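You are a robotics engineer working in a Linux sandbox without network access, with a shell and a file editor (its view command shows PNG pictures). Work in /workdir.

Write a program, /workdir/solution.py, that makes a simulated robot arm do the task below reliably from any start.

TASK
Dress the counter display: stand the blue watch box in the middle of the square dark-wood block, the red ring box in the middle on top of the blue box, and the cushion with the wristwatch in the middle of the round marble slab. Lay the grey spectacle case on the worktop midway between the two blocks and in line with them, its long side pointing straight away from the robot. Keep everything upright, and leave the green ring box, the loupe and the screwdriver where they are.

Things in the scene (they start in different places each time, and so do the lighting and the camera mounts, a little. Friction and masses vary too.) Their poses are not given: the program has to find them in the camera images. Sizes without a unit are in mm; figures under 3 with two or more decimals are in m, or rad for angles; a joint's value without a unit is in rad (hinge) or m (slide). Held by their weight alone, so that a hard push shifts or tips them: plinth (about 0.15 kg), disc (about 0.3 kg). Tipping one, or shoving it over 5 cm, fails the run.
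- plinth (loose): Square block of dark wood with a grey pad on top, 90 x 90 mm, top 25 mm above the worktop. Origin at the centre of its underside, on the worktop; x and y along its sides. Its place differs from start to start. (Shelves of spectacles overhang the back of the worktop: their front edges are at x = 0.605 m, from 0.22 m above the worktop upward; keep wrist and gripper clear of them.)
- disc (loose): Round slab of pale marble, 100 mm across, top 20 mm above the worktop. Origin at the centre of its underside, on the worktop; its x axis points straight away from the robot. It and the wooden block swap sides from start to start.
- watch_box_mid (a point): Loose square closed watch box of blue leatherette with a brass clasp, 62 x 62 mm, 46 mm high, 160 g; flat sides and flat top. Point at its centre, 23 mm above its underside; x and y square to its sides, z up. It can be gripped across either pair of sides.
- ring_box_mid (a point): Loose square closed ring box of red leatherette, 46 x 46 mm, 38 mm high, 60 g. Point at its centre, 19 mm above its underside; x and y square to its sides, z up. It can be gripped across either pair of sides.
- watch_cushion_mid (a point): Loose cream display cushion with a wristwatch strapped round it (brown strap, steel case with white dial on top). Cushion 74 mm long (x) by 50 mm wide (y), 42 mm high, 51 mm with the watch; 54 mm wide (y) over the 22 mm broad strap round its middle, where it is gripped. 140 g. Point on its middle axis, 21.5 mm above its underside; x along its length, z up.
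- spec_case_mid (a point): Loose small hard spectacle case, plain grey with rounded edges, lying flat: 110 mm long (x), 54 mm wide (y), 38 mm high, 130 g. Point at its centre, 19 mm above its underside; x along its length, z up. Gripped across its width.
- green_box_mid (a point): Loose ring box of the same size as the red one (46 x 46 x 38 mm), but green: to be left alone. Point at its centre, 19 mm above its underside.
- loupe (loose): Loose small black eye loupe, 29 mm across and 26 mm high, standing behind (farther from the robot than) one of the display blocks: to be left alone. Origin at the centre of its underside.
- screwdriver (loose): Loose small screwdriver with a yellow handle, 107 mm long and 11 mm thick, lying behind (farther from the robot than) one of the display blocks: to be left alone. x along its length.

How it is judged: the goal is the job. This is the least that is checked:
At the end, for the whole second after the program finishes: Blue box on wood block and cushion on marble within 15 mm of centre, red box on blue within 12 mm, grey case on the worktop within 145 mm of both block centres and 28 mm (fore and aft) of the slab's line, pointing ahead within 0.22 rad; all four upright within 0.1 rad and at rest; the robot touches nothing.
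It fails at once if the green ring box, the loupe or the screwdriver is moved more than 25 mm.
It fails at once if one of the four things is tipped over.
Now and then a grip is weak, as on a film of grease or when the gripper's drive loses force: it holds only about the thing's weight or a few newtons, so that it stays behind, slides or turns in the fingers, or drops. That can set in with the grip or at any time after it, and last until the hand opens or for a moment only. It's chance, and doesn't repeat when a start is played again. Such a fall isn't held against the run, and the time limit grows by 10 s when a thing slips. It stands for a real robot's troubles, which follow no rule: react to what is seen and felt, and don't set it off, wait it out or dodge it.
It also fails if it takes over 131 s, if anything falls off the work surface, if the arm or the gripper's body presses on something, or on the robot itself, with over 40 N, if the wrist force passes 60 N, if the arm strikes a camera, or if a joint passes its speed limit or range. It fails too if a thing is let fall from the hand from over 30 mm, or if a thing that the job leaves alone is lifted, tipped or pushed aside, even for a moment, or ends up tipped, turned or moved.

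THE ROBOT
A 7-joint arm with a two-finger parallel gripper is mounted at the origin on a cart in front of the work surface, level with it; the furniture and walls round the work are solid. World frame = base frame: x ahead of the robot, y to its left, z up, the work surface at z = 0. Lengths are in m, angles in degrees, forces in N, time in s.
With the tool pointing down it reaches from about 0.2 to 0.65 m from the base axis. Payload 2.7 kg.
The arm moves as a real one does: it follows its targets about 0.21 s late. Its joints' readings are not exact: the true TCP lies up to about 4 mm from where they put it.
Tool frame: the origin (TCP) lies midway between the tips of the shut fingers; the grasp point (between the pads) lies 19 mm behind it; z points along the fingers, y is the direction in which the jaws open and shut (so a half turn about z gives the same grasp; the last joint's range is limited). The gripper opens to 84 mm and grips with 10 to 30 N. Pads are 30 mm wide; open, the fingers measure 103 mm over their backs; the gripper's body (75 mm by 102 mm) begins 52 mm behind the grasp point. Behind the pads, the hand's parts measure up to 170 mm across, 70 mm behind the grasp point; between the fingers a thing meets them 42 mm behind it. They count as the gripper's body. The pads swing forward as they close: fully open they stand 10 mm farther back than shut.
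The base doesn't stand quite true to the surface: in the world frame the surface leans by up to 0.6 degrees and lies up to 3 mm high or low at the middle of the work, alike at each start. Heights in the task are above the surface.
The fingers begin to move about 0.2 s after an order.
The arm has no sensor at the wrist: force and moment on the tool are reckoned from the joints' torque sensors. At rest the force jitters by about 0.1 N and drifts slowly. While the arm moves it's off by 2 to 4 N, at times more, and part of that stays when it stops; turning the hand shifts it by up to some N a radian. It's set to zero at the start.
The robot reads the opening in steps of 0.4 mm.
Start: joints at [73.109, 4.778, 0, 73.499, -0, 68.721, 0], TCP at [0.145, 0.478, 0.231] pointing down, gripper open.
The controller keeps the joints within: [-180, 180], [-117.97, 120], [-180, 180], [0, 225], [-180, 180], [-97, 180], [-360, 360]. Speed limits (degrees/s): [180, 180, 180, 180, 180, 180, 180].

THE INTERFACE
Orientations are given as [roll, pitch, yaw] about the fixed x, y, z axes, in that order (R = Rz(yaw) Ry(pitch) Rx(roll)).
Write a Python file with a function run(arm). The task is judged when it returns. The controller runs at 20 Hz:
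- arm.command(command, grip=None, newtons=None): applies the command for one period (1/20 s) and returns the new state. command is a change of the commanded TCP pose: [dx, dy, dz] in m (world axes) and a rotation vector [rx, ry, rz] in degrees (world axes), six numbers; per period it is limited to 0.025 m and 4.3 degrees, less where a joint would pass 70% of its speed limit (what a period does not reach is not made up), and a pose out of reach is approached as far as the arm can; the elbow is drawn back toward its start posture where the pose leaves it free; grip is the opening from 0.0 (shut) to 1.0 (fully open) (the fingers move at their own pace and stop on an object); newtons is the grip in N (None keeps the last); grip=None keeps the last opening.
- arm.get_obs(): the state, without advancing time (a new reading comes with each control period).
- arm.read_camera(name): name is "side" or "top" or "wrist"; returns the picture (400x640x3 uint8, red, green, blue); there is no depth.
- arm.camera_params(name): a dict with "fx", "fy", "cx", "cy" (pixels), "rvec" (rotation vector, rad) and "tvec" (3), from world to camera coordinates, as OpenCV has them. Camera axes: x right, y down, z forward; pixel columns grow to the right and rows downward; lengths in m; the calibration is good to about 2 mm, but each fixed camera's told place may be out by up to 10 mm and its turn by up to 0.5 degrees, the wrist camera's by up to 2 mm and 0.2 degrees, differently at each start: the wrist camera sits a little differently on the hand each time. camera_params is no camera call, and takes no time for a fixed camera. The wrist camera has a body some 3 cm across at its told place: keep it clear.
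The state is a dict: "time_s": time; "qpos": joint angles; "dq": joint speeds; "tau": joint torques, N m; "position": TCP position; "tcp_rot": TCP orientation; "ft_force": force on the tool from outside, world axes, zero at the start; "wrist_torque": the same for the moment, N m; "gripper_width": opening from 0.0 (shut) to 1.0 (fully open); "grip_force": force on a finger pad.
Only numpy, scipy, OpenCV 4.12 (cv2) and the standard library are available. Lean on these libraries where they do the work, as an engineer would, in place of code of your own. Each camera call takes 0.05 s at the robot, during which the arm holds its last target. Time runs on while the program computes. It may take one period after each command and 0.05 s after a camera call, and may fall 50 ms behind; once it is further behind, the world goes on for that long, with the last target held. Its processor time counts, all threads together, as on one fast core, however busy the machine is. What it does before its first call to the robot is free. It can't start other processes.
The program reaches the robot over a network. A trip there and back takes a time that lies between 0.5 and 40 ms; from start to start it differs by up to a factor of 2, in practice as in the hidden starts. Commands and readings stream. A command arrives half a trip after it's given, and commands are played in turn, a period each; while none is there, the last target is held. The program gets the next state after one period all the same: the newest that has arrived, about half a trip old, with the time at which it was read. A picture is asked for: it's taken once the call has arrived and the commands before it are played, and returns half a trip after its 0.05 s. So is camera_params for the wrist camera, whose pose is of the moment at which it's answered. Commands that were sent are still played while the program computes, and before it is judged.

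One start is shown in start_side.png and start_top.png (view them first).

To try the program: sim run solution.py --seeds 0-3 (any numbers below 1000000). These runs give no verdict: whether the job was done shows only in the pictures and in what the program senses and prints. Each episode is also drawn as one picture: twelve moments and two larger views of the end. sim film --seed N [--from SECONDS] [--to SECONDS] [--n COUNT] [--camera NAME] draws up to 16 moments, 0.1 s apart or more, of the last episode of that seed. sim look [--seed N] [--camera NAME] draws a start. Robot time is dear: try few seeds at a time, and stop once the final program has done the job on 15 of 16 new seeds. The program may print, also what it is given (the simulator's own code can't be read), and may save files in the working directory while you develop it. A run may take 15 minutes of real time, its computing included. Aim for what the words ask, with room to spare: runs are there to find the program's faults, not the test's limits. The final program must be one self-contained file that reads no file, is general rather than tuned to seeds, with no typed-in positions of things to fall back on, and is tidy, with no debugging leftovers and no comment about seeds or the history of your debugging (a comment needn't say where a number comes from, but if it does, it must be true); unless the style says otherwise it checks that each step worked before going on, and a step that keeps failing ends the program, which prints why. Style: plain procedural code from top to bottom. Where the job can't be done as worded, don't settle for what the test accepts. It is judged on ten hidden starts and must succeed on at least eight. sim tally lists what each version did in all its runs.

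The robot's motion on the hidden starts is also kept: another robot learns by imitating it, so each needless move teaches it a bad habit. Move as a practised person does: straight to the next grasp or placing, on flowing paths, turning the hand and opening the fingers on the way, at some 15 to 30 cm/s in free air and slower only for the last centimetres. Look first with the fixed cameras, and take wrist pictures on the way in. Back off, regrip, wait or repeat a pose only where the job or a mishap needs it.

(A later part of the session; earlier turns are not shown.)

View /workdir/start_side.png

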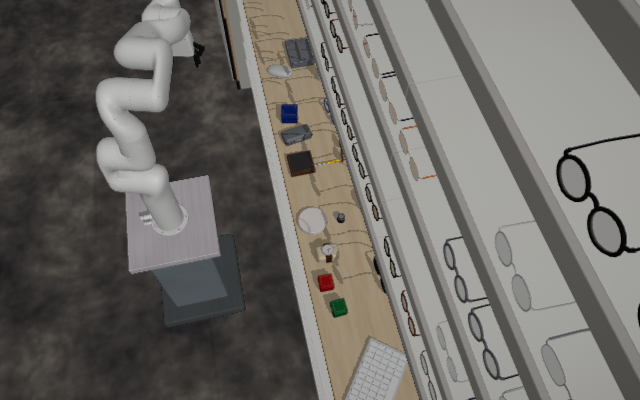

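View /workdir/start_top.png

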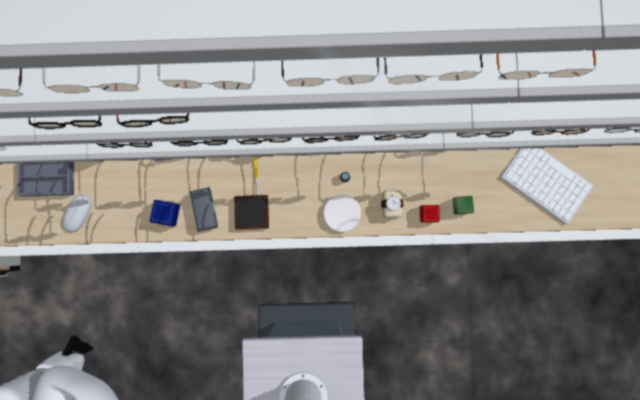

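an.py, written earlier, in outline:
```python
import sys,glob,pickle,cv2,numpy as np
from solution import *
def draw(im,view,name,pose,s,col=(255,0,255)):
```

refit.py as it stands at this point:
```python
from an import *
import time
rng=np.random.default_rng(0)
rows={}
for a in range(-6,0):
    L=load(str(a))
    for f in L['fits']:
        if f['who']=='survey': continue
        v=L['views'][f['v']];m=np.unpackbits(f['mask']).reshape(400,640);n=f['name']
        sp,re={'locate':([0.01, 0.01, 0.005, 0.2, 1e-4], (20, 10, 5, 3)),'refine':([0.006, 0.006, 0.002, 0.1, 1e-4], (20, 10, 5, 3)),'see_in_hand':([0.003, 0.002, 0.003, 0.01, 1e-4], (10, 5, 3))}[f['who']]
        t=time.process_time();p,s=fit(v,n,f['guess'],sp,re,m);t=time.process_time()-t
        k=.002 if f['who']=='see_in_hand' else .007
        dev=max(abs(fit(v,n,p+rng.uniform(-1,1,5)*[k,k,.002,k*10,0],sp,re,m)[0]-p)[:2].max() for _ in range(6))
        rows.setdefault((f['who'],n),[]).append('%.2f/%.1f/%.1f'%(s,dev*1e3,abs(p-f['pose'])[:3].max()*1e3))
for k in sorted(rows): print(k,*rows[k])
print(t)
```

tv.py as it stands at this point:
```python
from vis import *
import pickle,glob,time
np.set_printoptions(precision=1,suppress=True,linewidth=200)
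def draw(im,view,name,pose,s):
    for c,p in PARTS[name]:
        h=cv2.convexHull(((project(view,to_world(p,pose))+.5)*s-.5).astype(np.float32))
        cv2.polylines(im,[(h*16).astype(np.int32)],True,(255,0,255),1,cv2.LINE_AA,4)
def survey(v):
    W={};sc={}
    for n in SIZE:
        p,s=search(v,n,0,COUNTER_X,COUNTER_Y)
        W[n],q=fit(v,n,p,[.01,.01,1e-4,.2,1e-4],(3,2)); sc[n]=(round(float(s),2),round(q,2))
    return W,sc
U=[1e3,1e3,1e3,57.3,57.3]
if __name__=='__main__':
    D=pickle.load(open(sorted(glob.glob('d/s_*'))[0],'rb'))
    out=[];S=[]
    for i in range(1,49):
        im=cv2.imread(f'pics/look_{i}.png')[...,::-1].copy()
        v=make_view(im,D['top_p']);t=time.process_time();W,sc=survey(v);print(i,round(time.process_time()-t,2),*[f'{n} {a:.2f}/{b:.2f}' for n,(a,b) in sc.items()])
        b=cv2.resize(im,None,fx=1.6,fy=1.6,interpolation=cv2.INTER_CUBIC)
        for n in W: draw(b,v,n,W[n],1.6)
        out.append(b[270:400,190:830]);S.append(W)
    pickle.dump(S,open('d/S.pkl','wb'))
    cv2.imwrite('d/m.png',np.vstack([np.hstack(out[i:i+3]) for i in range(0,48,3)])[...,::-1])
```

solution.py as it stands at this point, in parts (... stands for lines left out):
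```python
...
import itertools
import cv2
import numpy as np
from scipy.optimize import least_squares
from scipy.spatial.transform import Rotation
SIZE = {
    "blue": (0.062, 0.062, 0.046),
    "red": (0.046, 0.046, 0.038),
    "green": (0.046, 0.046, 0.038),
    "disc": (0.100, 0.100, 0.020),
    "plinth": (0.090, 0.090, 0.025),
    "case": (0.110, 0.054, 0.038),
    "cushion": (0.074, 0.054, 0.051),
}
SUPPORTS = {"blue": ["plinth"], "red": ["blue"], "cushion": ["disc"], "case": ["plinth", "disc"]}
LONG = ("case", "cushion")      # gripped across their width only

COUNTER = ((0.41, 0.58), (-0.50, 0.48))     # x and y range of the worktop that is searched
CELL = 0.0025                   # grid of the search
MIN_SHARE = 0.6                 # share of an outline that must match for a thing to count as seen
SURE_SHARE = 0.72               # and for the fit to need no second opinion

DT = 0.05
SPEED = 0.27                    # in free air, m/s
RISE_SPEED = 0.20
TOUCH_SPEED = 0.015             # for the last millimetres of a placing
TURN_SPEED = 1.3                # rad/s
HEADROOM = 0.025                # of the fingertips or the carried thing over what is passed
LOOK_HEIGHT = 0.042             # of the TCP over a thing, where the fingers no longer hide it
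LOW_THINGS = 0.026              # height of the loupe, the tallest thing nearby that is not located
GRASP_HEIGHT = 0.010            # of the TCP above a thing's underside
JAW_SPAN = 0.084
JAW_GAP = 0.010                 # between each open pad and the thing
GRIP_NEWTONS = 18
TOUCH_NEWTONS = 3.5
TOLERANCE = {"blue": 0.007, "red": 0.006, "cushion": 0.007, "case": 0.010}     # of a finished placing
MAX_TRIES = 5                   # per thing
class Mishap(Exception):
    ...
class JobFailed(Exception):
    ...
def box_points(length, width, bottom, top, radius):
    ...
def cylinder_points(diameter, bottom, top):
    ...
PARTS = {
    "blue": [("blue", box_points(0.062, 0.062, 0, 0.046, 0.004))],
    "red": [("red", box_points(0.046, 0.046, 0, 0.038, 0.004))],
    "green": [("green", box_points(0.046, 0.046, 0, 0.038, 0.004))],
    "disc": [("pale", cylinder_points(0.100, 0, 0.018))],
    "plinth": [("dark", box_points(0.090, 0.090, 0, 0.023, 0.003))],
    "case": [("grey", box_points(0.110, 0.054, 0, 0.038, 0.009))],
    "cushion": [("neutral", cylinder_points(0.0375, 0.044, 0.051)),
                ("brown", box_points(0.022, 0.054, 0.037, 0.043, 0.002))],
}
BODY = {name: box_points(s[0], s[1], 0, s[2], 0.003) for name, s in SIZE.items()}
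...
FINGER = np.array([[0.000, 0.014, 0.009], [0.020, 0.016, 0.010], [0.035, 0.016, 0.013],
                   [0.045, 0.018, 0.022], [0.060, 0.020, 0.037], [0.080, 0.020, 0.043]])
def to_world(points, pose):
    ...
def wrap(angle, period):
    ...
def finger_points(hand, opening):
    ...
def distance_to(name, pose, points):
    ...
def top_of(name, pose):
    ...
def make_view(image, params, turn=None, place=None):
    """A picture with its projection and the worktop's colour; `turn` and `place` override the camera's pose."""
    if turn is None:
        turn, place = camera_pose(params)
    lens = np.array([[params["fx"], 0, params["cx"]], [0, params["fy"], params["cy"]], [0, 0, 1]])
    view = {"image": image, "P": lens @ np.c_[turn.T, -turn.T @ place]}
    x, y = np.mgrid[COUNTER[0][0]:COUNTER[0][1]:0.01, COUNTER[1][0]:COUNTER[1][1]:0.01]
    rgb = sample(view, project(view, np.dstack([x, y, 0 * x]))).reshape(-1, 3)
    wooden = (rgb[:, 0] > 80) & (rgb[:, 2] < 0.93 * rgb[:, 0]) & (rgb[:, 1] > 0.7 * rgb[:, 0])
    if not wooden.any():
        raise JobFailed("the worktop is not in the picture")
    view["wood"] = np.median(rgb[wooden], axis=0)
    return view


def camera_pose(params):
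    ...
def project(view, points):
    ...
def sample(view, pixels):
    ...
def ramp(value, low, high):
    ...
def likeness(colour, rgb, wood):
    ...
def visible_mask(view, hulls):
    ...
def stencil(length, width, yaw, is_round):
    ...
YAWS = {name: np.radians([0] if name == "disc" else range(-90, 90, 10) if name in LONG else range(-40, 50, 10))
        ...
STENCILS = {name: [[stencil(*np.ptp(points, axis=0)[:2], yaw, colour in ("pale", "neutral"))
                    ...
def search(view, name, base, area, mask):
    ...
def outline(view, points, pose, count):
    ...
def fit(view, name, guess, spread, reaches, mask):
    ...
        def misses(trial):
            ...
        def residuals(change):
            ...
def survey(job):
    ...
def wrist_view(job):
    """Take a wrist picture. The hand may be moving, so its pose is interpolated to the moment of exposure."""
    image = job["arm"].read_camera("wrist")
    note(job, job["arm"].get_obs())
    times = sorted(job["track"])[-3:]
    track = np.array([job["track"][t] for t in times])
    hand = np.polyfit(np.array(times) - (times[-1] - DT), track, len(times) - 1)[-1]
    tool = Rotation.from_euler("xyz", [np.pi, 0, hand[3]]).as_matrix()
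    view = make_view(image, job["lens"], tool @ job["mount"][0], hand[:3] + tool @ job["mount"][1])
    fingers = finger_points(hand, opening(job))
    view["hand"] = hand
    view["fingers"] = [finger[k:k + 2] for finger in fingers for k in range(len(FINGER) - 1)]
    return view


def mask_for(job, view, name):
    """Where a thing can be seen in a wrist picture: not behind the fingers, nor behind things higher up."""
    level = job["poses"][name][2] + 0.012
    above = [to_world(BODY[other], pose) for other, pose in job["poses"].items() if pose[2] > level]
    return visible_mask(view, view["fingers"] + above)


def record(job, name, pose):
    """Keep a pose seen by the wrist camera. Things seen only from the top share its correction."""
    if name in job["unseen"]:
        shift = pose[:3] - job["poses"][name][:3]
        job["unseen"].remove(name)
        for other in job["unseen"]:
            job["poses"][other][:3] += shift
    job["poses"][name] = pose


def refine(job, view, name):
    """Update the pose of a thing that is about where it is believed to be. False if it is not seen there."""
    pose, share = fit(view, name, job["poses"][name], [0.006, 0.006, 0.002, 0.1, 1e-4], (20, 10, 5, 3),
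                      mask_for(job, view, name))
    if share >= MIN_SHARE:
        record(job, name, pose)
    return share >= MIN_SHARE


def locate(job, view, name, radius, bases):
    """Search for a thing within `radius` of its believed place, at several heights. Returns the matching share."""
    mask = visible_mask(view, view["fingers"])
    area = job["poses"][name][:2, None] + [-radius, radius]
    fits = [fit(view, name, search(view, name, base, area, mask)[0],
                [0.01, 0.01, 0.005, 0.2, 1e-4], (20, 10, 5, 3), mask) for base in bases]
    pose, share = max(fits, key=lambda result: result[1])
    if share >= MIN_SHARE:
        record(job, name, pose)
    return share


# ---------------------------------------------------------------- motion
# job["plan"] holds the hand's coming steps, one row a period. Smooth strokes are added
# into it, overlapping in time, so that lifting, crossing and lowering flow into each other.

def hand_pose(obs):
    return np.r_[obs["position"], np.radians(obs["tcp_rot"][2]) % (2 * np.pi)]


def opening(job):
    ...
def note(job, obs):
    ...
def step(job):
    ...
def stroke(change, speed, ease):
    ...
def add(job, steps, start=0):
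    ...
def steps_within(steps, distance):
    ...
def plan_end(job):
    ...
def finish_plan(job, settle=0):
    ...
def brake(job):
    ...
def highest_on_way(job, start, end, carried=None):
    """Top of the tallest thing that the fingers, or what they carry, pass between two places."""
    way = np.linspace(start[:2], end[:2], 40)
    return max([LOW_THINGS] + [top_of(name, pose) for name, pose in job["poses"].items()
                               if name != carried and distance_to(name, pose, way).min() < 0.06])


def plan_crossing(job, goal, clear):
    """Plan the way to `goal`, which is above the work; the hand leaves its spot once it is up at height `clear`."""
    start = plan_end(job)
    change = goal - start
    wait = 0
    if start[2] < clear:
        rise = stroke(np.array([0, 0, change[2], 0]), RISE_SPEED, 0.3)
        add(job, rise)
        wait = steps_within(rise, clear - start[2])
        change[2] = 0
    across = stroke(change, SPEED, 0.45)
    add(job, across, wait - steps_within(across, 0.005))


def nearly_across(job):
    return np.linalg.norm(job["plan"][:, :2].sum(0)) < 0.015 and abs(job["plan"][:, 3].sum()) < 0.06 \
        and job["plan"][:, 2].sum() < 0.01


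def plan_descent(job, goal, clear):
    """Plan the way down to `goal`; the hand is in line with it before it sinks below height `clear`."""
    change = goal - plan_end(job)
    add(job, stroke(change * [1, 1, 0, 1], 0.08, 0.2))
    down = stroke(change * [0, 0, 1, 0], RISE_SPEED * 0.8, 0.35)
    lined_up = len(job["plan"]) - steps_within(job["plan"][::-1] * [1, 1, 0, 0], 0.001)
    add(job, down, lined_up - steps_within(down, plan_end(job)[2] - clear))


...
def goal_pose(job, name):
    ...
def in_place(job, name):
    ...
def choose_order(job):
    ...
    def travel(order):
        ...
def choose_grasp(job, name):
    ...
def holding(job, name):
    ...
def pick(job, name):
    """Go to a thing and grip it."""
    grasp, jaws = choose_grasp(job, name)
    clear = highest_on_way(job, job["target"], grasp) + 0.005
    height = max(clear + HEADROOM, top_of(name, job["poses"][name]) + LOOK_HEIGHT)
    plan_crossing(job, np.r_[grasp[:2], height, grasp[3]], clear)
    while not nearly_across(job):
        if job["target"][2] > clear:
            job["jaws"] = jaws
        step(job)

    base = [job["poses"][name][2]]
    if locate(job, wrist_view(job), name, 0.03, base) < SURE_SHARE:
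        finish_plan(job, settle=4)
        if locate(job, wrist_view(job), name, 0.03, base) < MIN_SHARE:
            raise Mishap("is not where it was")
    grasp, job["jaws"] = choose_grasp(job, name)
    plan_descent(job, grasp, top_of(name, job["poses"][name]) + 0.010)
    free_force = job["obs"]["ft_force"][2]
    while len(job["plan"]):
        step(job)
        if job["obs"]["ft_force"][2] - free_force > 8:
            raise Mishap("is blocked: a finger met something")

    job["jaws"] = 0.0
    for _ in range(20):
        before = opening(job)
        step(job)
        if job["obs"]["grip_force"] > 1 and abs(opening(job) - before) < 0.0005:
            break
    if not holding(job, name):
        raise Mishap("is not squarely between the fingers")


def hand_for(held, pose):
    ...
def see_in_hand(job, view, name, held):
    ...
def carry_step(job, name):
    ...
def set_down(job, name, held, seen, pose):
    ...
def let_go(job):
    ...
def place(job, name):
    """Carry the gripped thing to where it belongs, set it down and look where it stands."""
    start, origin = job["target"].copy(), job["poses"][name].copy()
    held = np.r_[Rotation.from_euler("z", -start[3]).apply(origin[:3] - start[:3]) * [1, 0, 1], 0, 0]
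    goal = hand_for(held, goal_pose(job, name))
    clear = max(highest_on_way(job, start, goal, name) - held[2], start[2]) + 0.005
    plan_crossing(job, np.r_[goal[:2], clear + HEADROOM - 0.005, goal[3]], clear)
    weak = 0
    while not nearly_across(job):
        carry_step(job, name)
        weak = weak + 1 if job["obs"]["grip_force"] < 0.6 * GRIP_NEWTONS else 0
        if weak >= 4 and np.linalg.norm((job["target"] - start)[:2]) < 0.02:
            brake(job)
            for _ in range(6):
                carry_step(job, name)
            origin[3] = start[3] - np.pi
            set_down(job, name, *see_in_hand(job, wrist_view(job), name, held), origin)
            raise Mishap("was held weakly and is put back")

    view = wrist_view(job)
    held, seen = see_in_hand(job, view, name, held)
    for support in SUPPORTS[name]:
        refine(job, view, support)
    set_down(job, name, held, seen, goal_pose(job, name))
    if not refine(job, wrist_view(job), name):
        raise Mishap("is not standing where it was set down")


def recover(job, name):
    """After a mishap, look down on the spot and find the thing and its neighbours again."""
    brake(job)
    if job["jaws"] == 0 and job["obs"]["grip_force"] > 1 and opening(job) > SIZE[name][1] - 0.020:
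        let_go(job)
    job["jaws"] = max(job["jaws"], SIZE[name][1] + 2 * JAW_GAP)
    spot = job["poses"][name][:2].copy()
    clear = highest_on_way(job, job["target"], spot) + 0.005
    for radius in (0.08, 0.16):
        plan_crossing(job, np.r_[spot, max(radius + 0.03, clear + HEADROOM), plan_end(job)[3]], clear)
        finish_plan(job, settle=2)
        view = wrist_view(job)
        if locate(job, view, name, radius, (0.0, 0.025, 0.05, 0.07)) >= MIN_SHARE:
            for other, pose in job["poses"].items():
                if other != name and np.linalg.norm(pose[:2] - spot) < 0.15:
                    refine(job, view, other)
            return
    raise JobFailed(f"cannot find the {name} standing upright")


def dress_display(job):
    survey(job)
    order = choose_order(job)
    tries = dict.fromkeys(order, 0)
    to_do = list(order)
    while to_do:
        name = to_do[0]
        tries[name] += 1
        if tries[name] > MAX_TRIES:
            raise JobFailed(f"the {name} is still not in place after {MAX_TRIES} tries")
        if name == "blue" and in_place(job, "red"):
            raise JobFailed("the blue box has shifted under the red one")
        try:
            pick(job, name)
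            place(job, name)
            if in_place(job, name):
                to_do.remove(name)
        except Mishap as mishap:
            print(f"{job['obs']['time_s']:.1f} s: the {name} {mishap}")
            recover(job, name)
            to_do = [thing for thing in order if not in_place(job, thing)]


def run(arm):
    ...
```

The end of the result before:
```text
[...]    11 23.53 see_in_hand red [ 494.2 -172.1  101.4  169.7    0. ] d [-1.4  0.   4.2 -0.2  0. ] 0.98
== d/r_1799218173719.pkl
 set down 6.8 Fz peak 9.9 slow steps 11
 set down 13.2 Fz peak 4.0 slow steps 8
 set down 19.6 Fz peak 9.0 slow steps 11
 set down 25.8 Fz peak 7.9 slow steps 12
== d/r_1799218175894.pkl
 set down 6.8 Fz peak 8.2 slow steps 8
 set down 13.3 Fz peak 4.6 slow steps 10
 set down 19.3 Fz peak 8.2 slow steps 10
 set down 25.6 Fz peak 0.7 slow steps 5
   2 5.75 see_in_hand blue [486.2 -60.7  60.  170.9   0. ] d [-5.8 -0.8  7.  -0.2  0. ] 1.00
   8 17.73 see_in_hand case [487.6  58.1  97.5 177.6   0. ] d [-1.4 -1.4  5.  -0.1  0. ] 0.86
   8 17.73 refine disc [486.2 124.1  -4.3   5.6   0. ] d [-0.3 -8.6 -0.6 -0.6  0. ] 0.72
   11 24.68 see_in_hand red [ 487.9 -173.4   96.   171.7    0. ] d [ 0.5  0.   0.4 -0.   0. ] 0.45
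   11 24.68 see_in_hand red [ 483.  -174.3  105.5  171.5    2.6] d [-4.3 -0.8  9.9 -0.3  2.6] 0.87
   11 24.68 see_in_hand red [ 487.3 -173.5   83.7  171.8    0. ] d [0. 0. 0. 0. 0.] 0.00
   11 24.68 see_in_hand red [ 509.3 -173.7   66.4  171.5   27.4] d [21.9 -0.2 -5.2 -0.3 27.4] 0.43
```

```bash
cd /workdir; python3 an.py d/r_1799218175894.pkl | grep -v survey; python3 an.py d/r_1799218144142.pkl 22.8 24.4
```

View /workdir/d/m.png

```text
1 2.17 locate blue [498.2 354.8  -9.6  -2.3  -0. ] d [12.  -4.4 -9.6 -2.3 -0. ] 0.99 hand [447.3 383.2 108.4 165.3]
2 5.75 see_in_hand blue [486.2 -60.7  60.  170.9   0. ] d [-5.8 -0.8  7.  -0.2  0. ] 1.00 hand [492.  -59.8  63.  171.1]
2 5.75 refine plinth [ 482.7 -120.1   -4.   -10.6   -0. ] d [-7.8 -3.9  5.5 -0.8 -0. ] 0.98 hand [492.  -59.8  63.  171.1]
3 7.24 refine blue [ 482.7 -119.8   24.6  -10.4   -0. ] d [-0.   0.3  3.6  0.1 -0. ] 0.99 hand [ 488.5 -119.5   27.5  169.5]
4 8.28 locate cushion [ 497.9 -252.7   -4.2   -0.7   -0. ] d [ 2.  -4.2 -0.2 -0.7 -0. ] 0.75 hand [ 494.1 -196.6   99.9  175.3]
5 11.72 see_in_hand cushion [488.9  64.6  97.5 179.5  -0. ] d [ 0.8 -1.6  2.4 -0.4 -0. ] 0.86 hand [488.1  66.3 105.1 179.9]
5 11.72 refine disc [486.5 132.8  -3.8   6.2   0. ] d [ 0.7 12.7  0.4  6.   0. ] 1.00 hand [488.1  66.3 105.1 179.9]
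6 13.65 refine cushion [485.9 132.9  16.8  -0.4   0. ] d [-0.6  0.1  0.6 -0.4  0. ] 0.83 hand [485.7 134.4  23.2 180. ]
7 14.68 locate case [501.9 258.   -8.  -10.7  -0. ] d [ 6.   3.8 -4.2 -0.7 -0. ] 0.83 hand [495.8 207.5  97.2 174.2]
8 17.73 see_in_hand case [487.6  58.1  97.5 177.6   0. ] d [-1.4 -1.4  5.  -0.1  0. ] 0.86 hand [488.9  59.5 102.5 177.7]
8 17.73 refine plinth [ 481.3 -121.7   -2.4  -10.6   -0. ] d [-1.5 -1.5  1.6 -0.1 -0. ] 0.96 hand [488.9  59.5 102.5 177.7]
8 17.73 refine disc [486.2 124.1  -4.3   5.6   0. ] d [-0.3 -8.6 -0.6 -0.6  0. ] 0.72 hand [488.9  59.5 102.5 177.7]
9 19.71 refine case [484.    1.2  -1.9  -0.   -0. ] d [ 0.3 -0.1  1.4 -0.  -0. ] 0.95 hand [485.1   2.7   3.2 180. ]
10 21.64 locate red [ 499.  -360.6  -13.1   -0.8    0. ] d [ 8.7 -7.  -5.1 -0.8  0. ] 0.84 hand [ 496.8 -289.8  100.9  182.2]
11 24.68 see_in_hand red [ 487.9 -173.4   96.   171.7    0. ] d [ 0.5  0.   0.4 -0.   0. ] 0.45 hand [ 487.3 -173.5  105.7  171.8]
11 24.68 see_in_hand red [ 483.  -174.3  105.5  171.5    2.6] d [-4.3 -0.8  9.9 -0.3  2.6] 0.87 hand [ 487.3 -173.5  105.7  171.8]
11 24.68 see_in_hand red [ 487.3 -173.5   83.7  171.8    0. ] d [0. 0. 0. 0. 0.] 0.00 hand [ 487.3 -173.5  105.7  171.8]
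11 24.68 see_in_hand red [ 509.3 -173.7   66.4  171.5   27.4] d [21.9 -0.2 -5.2 -0.3 27.4] 0.43 hand [ 487.3 -173.5  105.7  171.8]
11 24.68 refine blue [ 483.1 -119.    23.2  -10.3    0. ] d [ 0.4  0.8 -1.4  0.1  0. ] 0.94 hand [ 487.3 -173.5  105.7  171.8]
12 25.97 refine red [ 482.3 -118.8   70.   -11.1   -0. ] d [-0.9  0.1  0.8 -0.8 -0. ] 0.97 hand [ 487.4 -118.3   70.2  169.7]
0 0.00 survey blue [ 495.2 -243.7   -0.   -11.4   -0. ] d [ 0.2 -3.7 -0.  -1.4 -0. ] 0.96 hand [0. 0. 0. 0.]
0 0.00 survey red [ 491.1 -437.4   -0.     0.1   -0. ] d [ 1.1 -4.9 -0.   0.1 -0. ] 0.88 hand [0. 0. 0. 0.]
0 0.00 survey green [ 472.5 -344.7   -0.     1.1   -0. ] d [ 0.  -4.7 -0.   1.1 -0. ] 1.00 hand [0. 0. 0. 0.]
0 0.00 survey disc [ 486.2 -109.8    0.     0.1   -0. ] d [ 1.2  0.2  0.   0.1 -0. ] 1.00 hand [0. 0. 0. 0.]
0 0.00 survey plinth [478.  131.9  -0.    7.5  -0. ] d [ 0.5  1.9 -0.  -2.5 -0. ] 1.00 hand [0. 0. 0. 0.]
0 0.00 survey case [492.3 359.5  -0.    5.3  -0. ] d [-0.2  4.5 -0.  -4.7 -0. ] 1.00 hand [0. 0. 0. 0.]
0 0.00 survey cushion [488.2 255.1   0.  -10.4  -0. ] d [ 0.7  2.6  0.  -0.4 -0. ] 0.89 hand [0. 0. 0. 0.]
1 2.17 locate case [499.5 352.2  -7.2   5.9  -0. ] d [14.7 -4.8 -7.2 -4.1 -0. ] 1.00 hand [445.5 376.5 100.9 170. ]
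2 5.32 see_in_hand case [486.9  57.5  73.6 180.6   0. ] d [-4.7 -2.2  5.1 -0.4  0. ] 0.80 hand [491.6  59.7  78.5 181. ]
2 5.32 refine plinth [480.5 122.3  -2.    6.6  -0. ] d [-4.7 -2.3  5.2 -1.  -0. ] 1.00 hand [491.6  59.7  78.5 181. ]
2 5.32 refine disc [ 486.5 -122.2   -0.2   -0.7   -0. ] d [-2.2 -2.8  1.8 -0.8 -0. ] 1.00 hand [491.6  59.7  78.5 181. ]
3 7.21 refine case [483.8  -0.2  -0.9  -0.2  -0. ] d [ 0.3 -0.3  0.2 -0.2 -0. ] 0.97 hand [488.2   2.2   4.2 180. ]
4 8.76 locate blue [ 499.9 -257.7   -7.6  -11.6    0. ] d [ 6.9 -6.6 -7.4 -1.6  0. ] 0.78 hand [ 494.9 -203.7   88.   170.9]
5 10.36 locate blue [ 503.2 -254.3   -0.2  -11.6   -0. ] d [ 3.3 -1.6 -0.2 -1.6 -0. ] 0.99 hand [ 500.6 -258.   103.5  168.4]
5 10.36 locate blue [ 503.1 -254.2    0.1  -11.6   -0. ] d [ 18.3  -6.5 -24.9  -1.6  -0. ] 0.99 hand [ 500.6 -258.   103.5  168.4]
5 10.36 locate blue [ 467.4 -256.    49.4  -11.7   -0. ] d [-2.4 -3.3 -0.6  8.3 -0. ] 0.33 hand [ 500.6 -258.   103.5  168.4]
5 10.36 locate blue [ 453.5 -256.7   68.8  -11.5   -0. ] d [-3.9 -9.  -1.2 28.5 -0. ] 0.28 hand [ 500.6 -258.   103.5  168.4]
5 10.36 refine green [ 473.8 -352.6   -1.6   -3.7   -0. ] d [-3.4  6.   5.9 -4.8  0. ] 0.91 hand [ 500.6 -258.   103.5  168.4]
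5 10.36 refine disc [ 489.8 -114.3    0.4   -2.    -0. ] d [ 3.3  7.9  0.6 -1.2 -0. ] 1.00 hand [ 500.6 -258.   103.5  168.4]
6 10.44 locate blue [ 503.3 -254.3   -1.3  -11.5   -0. ] d [ 2.6 -0.  -1.  -1.5 -0. ] 1.00 hand [ 500.4 -258.   107.4  168.4]
7 13.63 see_in_hand blue [483.1  63.6  63.7 183.7   0. ] d [-1.4 -2.4  2.1 -0.2  0. ] 1.00 hand [484.5  65.9  71.6 183.9]
7 13.63 refine plinth [480.5 128.2  -2.8   7.   -0. ] d [ 0.   5.9 -0.8  0.5 -0. ] 1.00 hand [484.5  65.9  71.6 183.9]
8 15.22 refine blue [480.6 128.2  24.    6.7  -0. ] d [ 0.1 -0.   1.9 -0.3 -0. ] 0.99 hand [481.8 130.6  31.8 187.1]
9 16.18 locate cushion [491.1 254.7  -2.5 -11.3   0. ] d [ 1.7  2.6 -0.9 -1.3  0. ] 0.83 hand [487.4 195.9  98.8 177.2]
10 19.62 see_in_hand cushion [490.7 -63.2  93.6 177.9  -0. ] d [ 0.2 -2.3 -0.9 -0.4 -0. ] 0.88 hand [490.5 -60.9 104.5 178.3]
10 19.62 refine disc [ 488.3 -122.    -0.1   -1.4   -0. ] d [-1.5 -7.7 -0.5  0.5 -0. ] 1.00 hand [490.5 -60.9 104.5 178.3]
11 21.62 refine cushion [ 488.2 -122.    19.     0.2    0. ] d [-0.1  0.  -0.9  0.2  0. ] 0.86 hand [ 488.1 -119.7   29.5  180. ]
12 23.36 locate red [ 508.2 -455.2  -23.3    3.6   -0. ] d [ 16.7 -12.4 -20.8   3.6  -0. ] 0.84 hand [ 494.3 -382.3  100.5  180.1]
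22.82 pick [ 491.8 -318.5  100.   180.1] [ 491.7 -252.8  100.1] F [-3.6  0.5  1.6] jaws 66 66.0 gf 0.0
22.87 pick [ 492.1 -331.7  100.   180.1] [ 491.9 -266.   100.2] F [-4.4 -0.1  1.3] jaws 66 66.0 gf 0.0
22.92 pick [ 492.3 -345.   100.   180.1] [ 492.2 -279.2  100.2] F [-3.5 -0.9  1.6] jaws 66 66.0 gf 0.0
22.97 pick [ 492.6 -358.3  100.   180.1] [ 492.5 -292.5  100.3] F [-3.3  0.3  1.5] jaws 66 66.0 gf 0.0
23.02 pick [ 492.8 -371.5  100.   180.1] [ 492.7 -305.8  100.3] F [-3.7  0.4  1.4] jaws 66 66.0 gf 0.0
23.07 pick [ 493.1 -384.8  100.   180.1] [ 493.  -319.1  100.3] F [-4.1  0.6  0.8] jaws 66 66.0 gf 0.0
23.12 pick [ 493.3 -397.4  100.   180.1] [ 493.3 -332.4  100.3] F [-4.7 -0.6  1.4] jaws 66 66.0 gf 0.0
23.17 pick [ 493.5 -408.7  100.   180.1] [ 493.6 -345.6  100.4] F [-3.8 -0.3  0.6] jaws 66 66.0 gf 0.0
23.22 pick [ 493.7 -418.4  100.   180.1] [ 493.9 -358.9  100.4] F [-4. -0.  1.] jaws 66 66.0 gf 0.0
23.27 pick [ 493.8 -426.1  100.   180.1] [ 494.1 -371.9  100.4] F [-4.2 -0.3  1.1] jaws 66 66.0 gf 0.0
23.41 pick [ 494.4 -432.2   99.4  180.3] [ 494.3 -404.7  100.4] F [-4.4 -0.5  0. ] jaws 66 66.0 gf 0.0
23.46 pick [ 495.6 -437.2   97.8  180.5] [ 494.  -412.7  100.3] F [-4.4 -1.2  0.2] jaws 66 66.0 gf 0.0
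23.51 pick [ 497.6 -441.5   94.8  181. ] [ 493.8 -418.5  100.1] F [-3.8 -0.8  0.6] jaws 66 66.0 gf 0.0
23.56 pick [ 500.  -445.    90.2  181.6] [ 494.  -423.4   99.7] F [-4.1 -0.6  1. ] jaws 66 66.0 gf 0.0
23.61 pick [ 502.3 -447.9   84.3  182.1] [ 494.7 -428.2   99.1] F [-4.2 -0.7  1.4] jaws 66 66.0 gf 0.0
23.66 pick [ 504.7 -450.8   77.3  182.7] [ 495.8 -432.8   97.8] F [-4.2 -0.5  1.5] jaws 66 66.0 gf 0.0
23.71 pick [ 506.6 -453.2   69.8  183.2] [ 497.3 -437.2   95.6] F [-3.6 -0.2  1.6] jaws 66 66.0 gf 0.0
23.76 pick [ 507.8 -454.6   62.2  183.5] [ 499.1 -441.2   92.3] F [-4.  -0.9  1.4] jaws 66 66.0 gf 0.0
23.81 pick [ 508.2 -455.2   54.7  183.6] [ 501.1 -444.7   87.7] F [-3.7 -1.   1.8] jaws 66 66.0 gf 0.0
23.86 pick [ 508.2 -455.2   47.1  183.6] [ 503.1 -447.8   82.1] F [-4.2 -1.7  2.1] jaws 66 66.0 gf 0.0
23.91 pick [ 508.2 -455.2   39.6  183.6] [ 504.8 -450.3   75.7] F [-4.  -1.5  2.1] jaws 66 66.0 gf 0.0
23.96 pick [ 508.2 -455.2   32.   183.6] [ 506.1 -452.1   68.8] F [-4.2 -1.8  2.1] jaws 66 66.0 gf 0.0
24.01 pick [ 508.2 -455.2   24.4  183.6] [ 506.9 -453.3   61.5] F [-4.3 -1.2  2.5] jaws 66 66.0 gf 0.0
24.06 pick [ 508.2 -455.2   16.9  183.6] [ 507.4 -454.1   54. ] F [-3.6 -1.5  1.9] jaws 66 66.0 gf 0.0
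24.11 pick [ 508.2 -455.2    9.3  183.6] [ 507.8 -454.6   46.5] F [-3.4 -1.3  2.2] jaws 66 66.0 gf 0.0
24.16 pick [ 508.2 -455.2    2.3  183.6] [ 508.  -454.9   39. ] F [-4.3 -1.2  2.9] jaws 66 66.0 gf 0.0
24.21 pick [ 508.2 -455.2   -3.6  183.6] [ 509.4 -455.5   34.4] F [-4.3 -2.  45.3] jaws 66 66.0 gf 20.8
24.26 finish_plan [ 508.2 -455.2   19.   183.6] [ 512.7 -458.3   34.5] F [-11.7   5.4  56.4] jaws 66 66.0 gf 27.8
```

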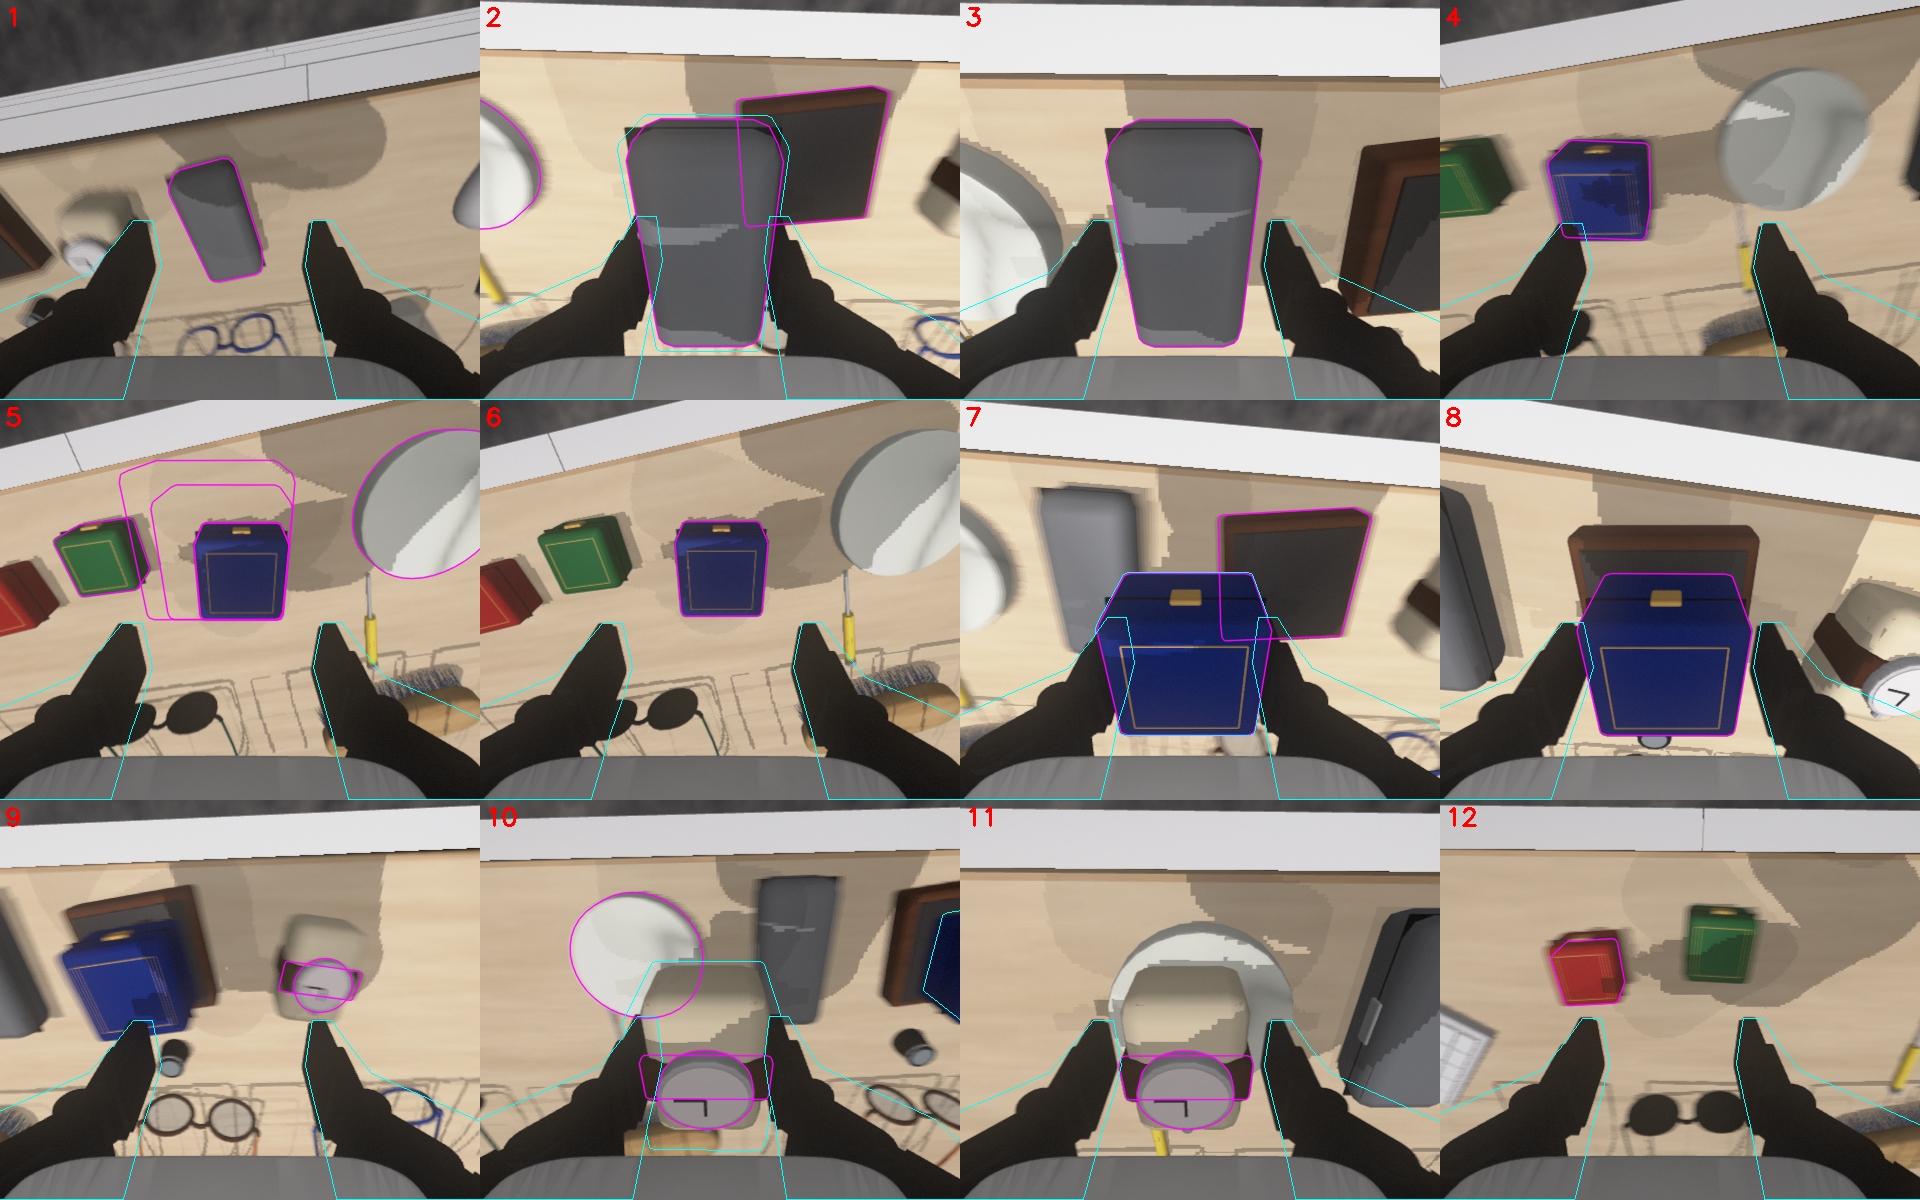

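```bash
cd /workdir; python3 - <<'E'
s=open('solution.py').read()
def rep(a,b):
    global s
    assert s.count(a)==1,a
    s=s.replace(a,b)
def between(a,b,new):
    global s
    i=s.index(a);j=s.index(b,i);s=s[:i]+new+s[j:]
rep('''    view = {"image": image, "P"''','''    haze = np.percentile(image[::4, ::4].reshape(-1, 3), 1, axis=0)
    view = {"image": cv2.subtract(image, (*haze, 0)), "P"''')
rep('rgb[:, 0] > 80','rgb[:, 0] > 60')
rep('''LOOK_HEIGHT = 0.042             # of the TCP over a thing, where the fingers no longer hide it
''','''LOOK_HEIGHT = 0.045             # of the hand over its goal on arrival, for a clear picture
SINK = 0.018                    # how far the hand sinks while it slows down for that picture
''')
rep('''MIN_SHARE = 0.6 ''','''EXPOSURE_AGE = 0.057            # from the middle of an exposure to the state read after it, s
FIXED = 1e-5                    # uncertainty of what a fit is not to change
MIN_SHARE = 0.6 ''')
s=s.replace('1e-4','FIXED')
rep('(times[-1] - DT)','(times[-1] - EXPOSURE_AGE)')
between('def record','# ---------------------------------------------------------------- motion','''def record(job, name, pose):
    """Keep a pose seen by the wrist camera. Things seen only from the top share its correction."""
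    if name in job["unseen"]:
        shift = pose[:2] - job["poses"][name][:2]
        job["unseen"].remove(name)
        for other in job["unseen"]:
            job["poses"][other][:2] += shift
    job["poses"][name] = pose


def refine(job, view, name, z_spread=FIXED):
    """Update the pose of a thing that is about where it is believed to be. False if it is not seen there.

    Height shows only in the outline's size, which blur falsifies: free it for still pictures only.
    """
    pose, share = fit(view, name, job["poses"][name], [0.006, 0.006, z_spread, 0.1, FIXED], (20, 10, 5, 3),
                      mask_for(job, view, name))
    if share >= MIN_SHARE:
        record(job, name, pose)
    return share >= MIN_SHARE


def locate(job, view, name, radius, bases, z_spread=FIXED):
    """Search for a thing within `radius` of its believed place, at the heights `bases`. Returns the matching share."""
    mask = visible_mask(view, view["fingers"])
    area = job["poses"][name][:2, None] + [-radius, radius]
    fits = [fit(view, name, search(view, name, base, area, mask)[0],
                [0.01, 0.01, z_spread, 0.2, FIXED], (20, 10, 5, 3), mask) for base in bases]
    pose, share = max(fits, key=lambda result: result[1])
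    if share >= MIN_SHARE:
        record(job, name, pose)
    return share


''')
between('def plan_crossing','def plan_descent','''def plan_crossing(job, goal, clear, sink=SINK):
    """Plan an arch to `goal`, which is above the work, and the start of the way down from there.

    The hand leaves its spot once it is up at height `clear`.
    """
    start = plan_end(job)
    change = goal - start
    wait = 0
    if start[2] < clear:
        rise = stroke(np.array([0, 0, change[2], 0]), RISE_SPEED, 0.3)
        add(job, rise)
        wait = steps_within(rise, clear - start[2])
        change[2] = 0
    across = stroke(change, SPEED, 0.5)
    add(job, across, wait - steps_within(across, 0.005))
    if sink:
        add(job, stroke(np.array([0, 0, -sink, 0]), 0.09, 0.3), len(job["plan"]) - 5)


def across(job):
    """Whether the crossing is done but for the last steps of sinking."""
    return len(job["plan"]) <= 3


''')
s=s.replace('nearly_across(','across(').replace('''    across = stroke(change, SPEED, 0.5)
    add(job, across, wait - steps_within(across, 0.005))''','''    over = stroke(change, SPEED, 0.5)
    add(job, over, wait - steps_within(over, 0.005))''')
rep('''    plan_crossing(job, np.r_[goal[:2], clear + HEADROOM - 0.005, goal[3]], clear)''','''    plan_crossing(job, np.r_[goal[:2], max(clear + HEADROOM, goal[2] + LOOK_HEIGHT), goal[3]], clear)''')
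rep('HEADROOM = 0.025                # of the fingertips or the carried thing over what is passed','HEADROOM = 0.022                # how far the hand crosses above the height that just clears things')
rep('''        refine(job, view, support)
    set_down(job, name, held, seen, goal_pose(job, name))
    if not refine(job, wrist_view(job), name):
        raise Mishap("is not standing where it was set down")
''','''        if name != "case" or support in job["unseen"]:
            refine(job, view, support)
    set_down(job, name, held, seen, goal_pose(job, name))
    if not (refine(job, wrist_view(job), name, z_spread=0.003) and in_place(job, name)):
        raise Mishap("is not standing where it belongs")

    # The height at which it stands tells the true height of the worktop.
    rise = job["poses"][name][2] - goal_pose(job, name)[2]
    for other, pose in job["poses"].items():
        if other != name:
            pose[2] += rise
''')
rep('''            if in_place(job, name):
                to_do.remove(name)''','''            to_do.remove(name)''')
rep('plan_end(job)[3]], clear)','plan_end(job)[3]], clear, sink=0)')
rep('finish_plan(job, settle=2)','finish_plan(job, settle=3)')
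rep('(0.0, 0.025, 0.05, 0.07)) >=','(0.0, 0.025, 0.05, 0.07), z_spread=0.005) >=')
open('solution.py','w').write(s)
E
cat > refit.py <<'E'
from an import *
import time
rows={}
for a in sys.argv[1:]:
    L=load(a);print(a)
    for f in L['fits']:
        v=dict(L['views'][f['v']]);m=np.unpackbits(f['mask']).reshape(400,640);n=f['name']
        haze = np.percentile(v['image'][::4, ::4].reshape(-1, 3), 1, axis=0)
        v['image']=cv2.subtract(v['image'],(*haze,0));v['wood']=v['wood']-haze
        g=f['guess'].copy();sp=np.array(f['spread'])
        if f['who']=='locate' and abs(g[2])<.012: g[2]=-.001;sp[2]=1e-5
        elif f['who']!='survey': continue
        p,s=fit(v,n,g,sp,f['reaches'],m)
        print('  ',f['who'],n,haze,p*U,'%.2f was %.2f'%(s,f['share']))
E
python3 refit.py d/r_1799218144142.pkl d/r_1799218175894.pkl; cat > tv.py <<'E'
from an import *
D=pickle.load(open(sorted(glob.glob('d/s_*'))[0],'rb'));S=pickle.load(open('d/S.pkl','rb'))
import solution
class A:
    def read_camera(s,n): return im
    def camera_params(s,n): return D['top_p']
sc={n:[] for n in SIZE};_s=solution.search
def se(v,n,b,a,m):
    p,s=_s(v,n,b,a,m); m2=m&visible_mask(v,[to_world(BODY[n],p)]); sc[n].append((s,_s(v,n,b,a,m2)[1])); return p,s
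solution.search=se
worst={n:0 for n in SIZE}
for i in range(1,49):
    im=cv2.imread(f'pics/look_{i}.png')[...,::-1].copy()
    job={'arm':A(),'poses':{}};survey(job)
    for n in SIZE: worst[n]=max(worst[n],abs(job['poses'][n]-S[i-1][n])[:2].max()*1e3)
for n in SIZE: a=np.array(sc[n]);print(n,'min score %.2f max runner-up %.2f min margin %.2f worst diff %.1f'%(a[:,0].min(),a[:,1].max(),(a[:,0]-a[:,1]).min(),worst[n]))
E
python3 tv.py
```

```text
d/r_1799218144142.pkl
   survey blue [46. 44. 44.] [ 495.2 -243.6   -0.    -7.8   -0. ] 1.00 was 0.96
   survey red [46. 44. 44.] [ 491.  -437.1   -0.     1.6   -0. ] 0.95 was 0.88
   survey green [46. 44. 44.] [ 472.7 -344.6   -0.     0.4   -0. ] 1.00 was 1.00
   survey disc [46. 44. 44.] [ 486.2 -109.8    0.    -0.    -0. ] 1.00 was 1.00
   survey plinth [46. 44. 44.] [478.  132.   -0.    7.6  -0. ] 1.00 was 1.00
   survey case [46. 44. 44.] [492.3 359.5  -0.    5.1  -0. ] 1.00 was 1.00
   survey cushion [46. 44. 44.] [488.2 255.7   0.   -9.6   0. ] 0.77 was 0.89
   locate case [23. 20. 18.] [495.9 353.8  -1.    5.5   0. ] 0.86 was 1.00
   locate blue [25. 22. 20.] [ 496.8 -255.    -1.   -10.6   -0. ] 0.51 was 0.78
   locate blue [26. 23. 20.] [ 503.4 -254.3   -1.   -11.4    0. ] 1.00 was 0.99
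   locate blue [26. 23. 21.] [ 503.  -254.2   -1.   -11.5    0. ] 1.00 was 1.00
   locate cushion [28. 26. 24.] [490.3 254.4  -1.  -11.2   0. ] 0.87 was 0.83
   locate red [26. 23. 20.] [ 494.2 -446.5   -1.     3.7    0. ] 0.60 was 0.84
d/r_1799218175894.pkl
   survey blue [38. 36. 36.] [496.5 366.3  -0.   -5.6  -0. ] 1.00 was 0.89
   survey red [38. 36. 36.] [ 500.  -340.1   -0.     2.8   -0. ] 1.00 was 1.00
   survey green [38. 36. 36.] [ 489.9 -424.9   -0.     4.2   -0. ] 0.99 was 1.00
   survey disc [38. 36. 36.] [489.6 137.5  -0.    0.3  -0. ] 1.00 was 1.00
   survey plinth [38. 36. 36.] [ 488.4 -104.4   -0.    -9.8   -0. ] 1.00 was 1.00
   survey case [38. 36. 36.] [504.  263.9  -0.   -9.7   0. ] 1.00 was 1.00
   survey cushion [38. 36. 36.] [ 501.6 -235.8    0.    -1.6    0. ] 0.91 was 0.99
   locate blue [ 9.  9. 11.] [493.4 357.1  -1.   -4.5   0. ] 0.62 was 0.99
   locate cushion [ 9. 11. 13.] [ 496.5 -251.7   -1.    -0.4    0. ] 0.81 was 0.75
   locate case [11. 10. 12.] [499.9 256.5  -1.   -8.6   0. ] 0.68 was 0.83
   locate red [ 8. 10. 12.] [ 494.  -354.5   -1.     1.    -0. ] 0.70 was 0.84
Traceback (most recent call last):
  File "/workdir/tv.py", line 14, in <module>
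    job={'arm':A(),'poses':{}};survey(job)
                               ~~~~~~^^^^^
  File "/workdir/solution.py", line 294, in survey
    raise JobFailed(f"cannot find the {name} in the top picture")
solution.JobFailed: cannot find the cushion in the top picture
```

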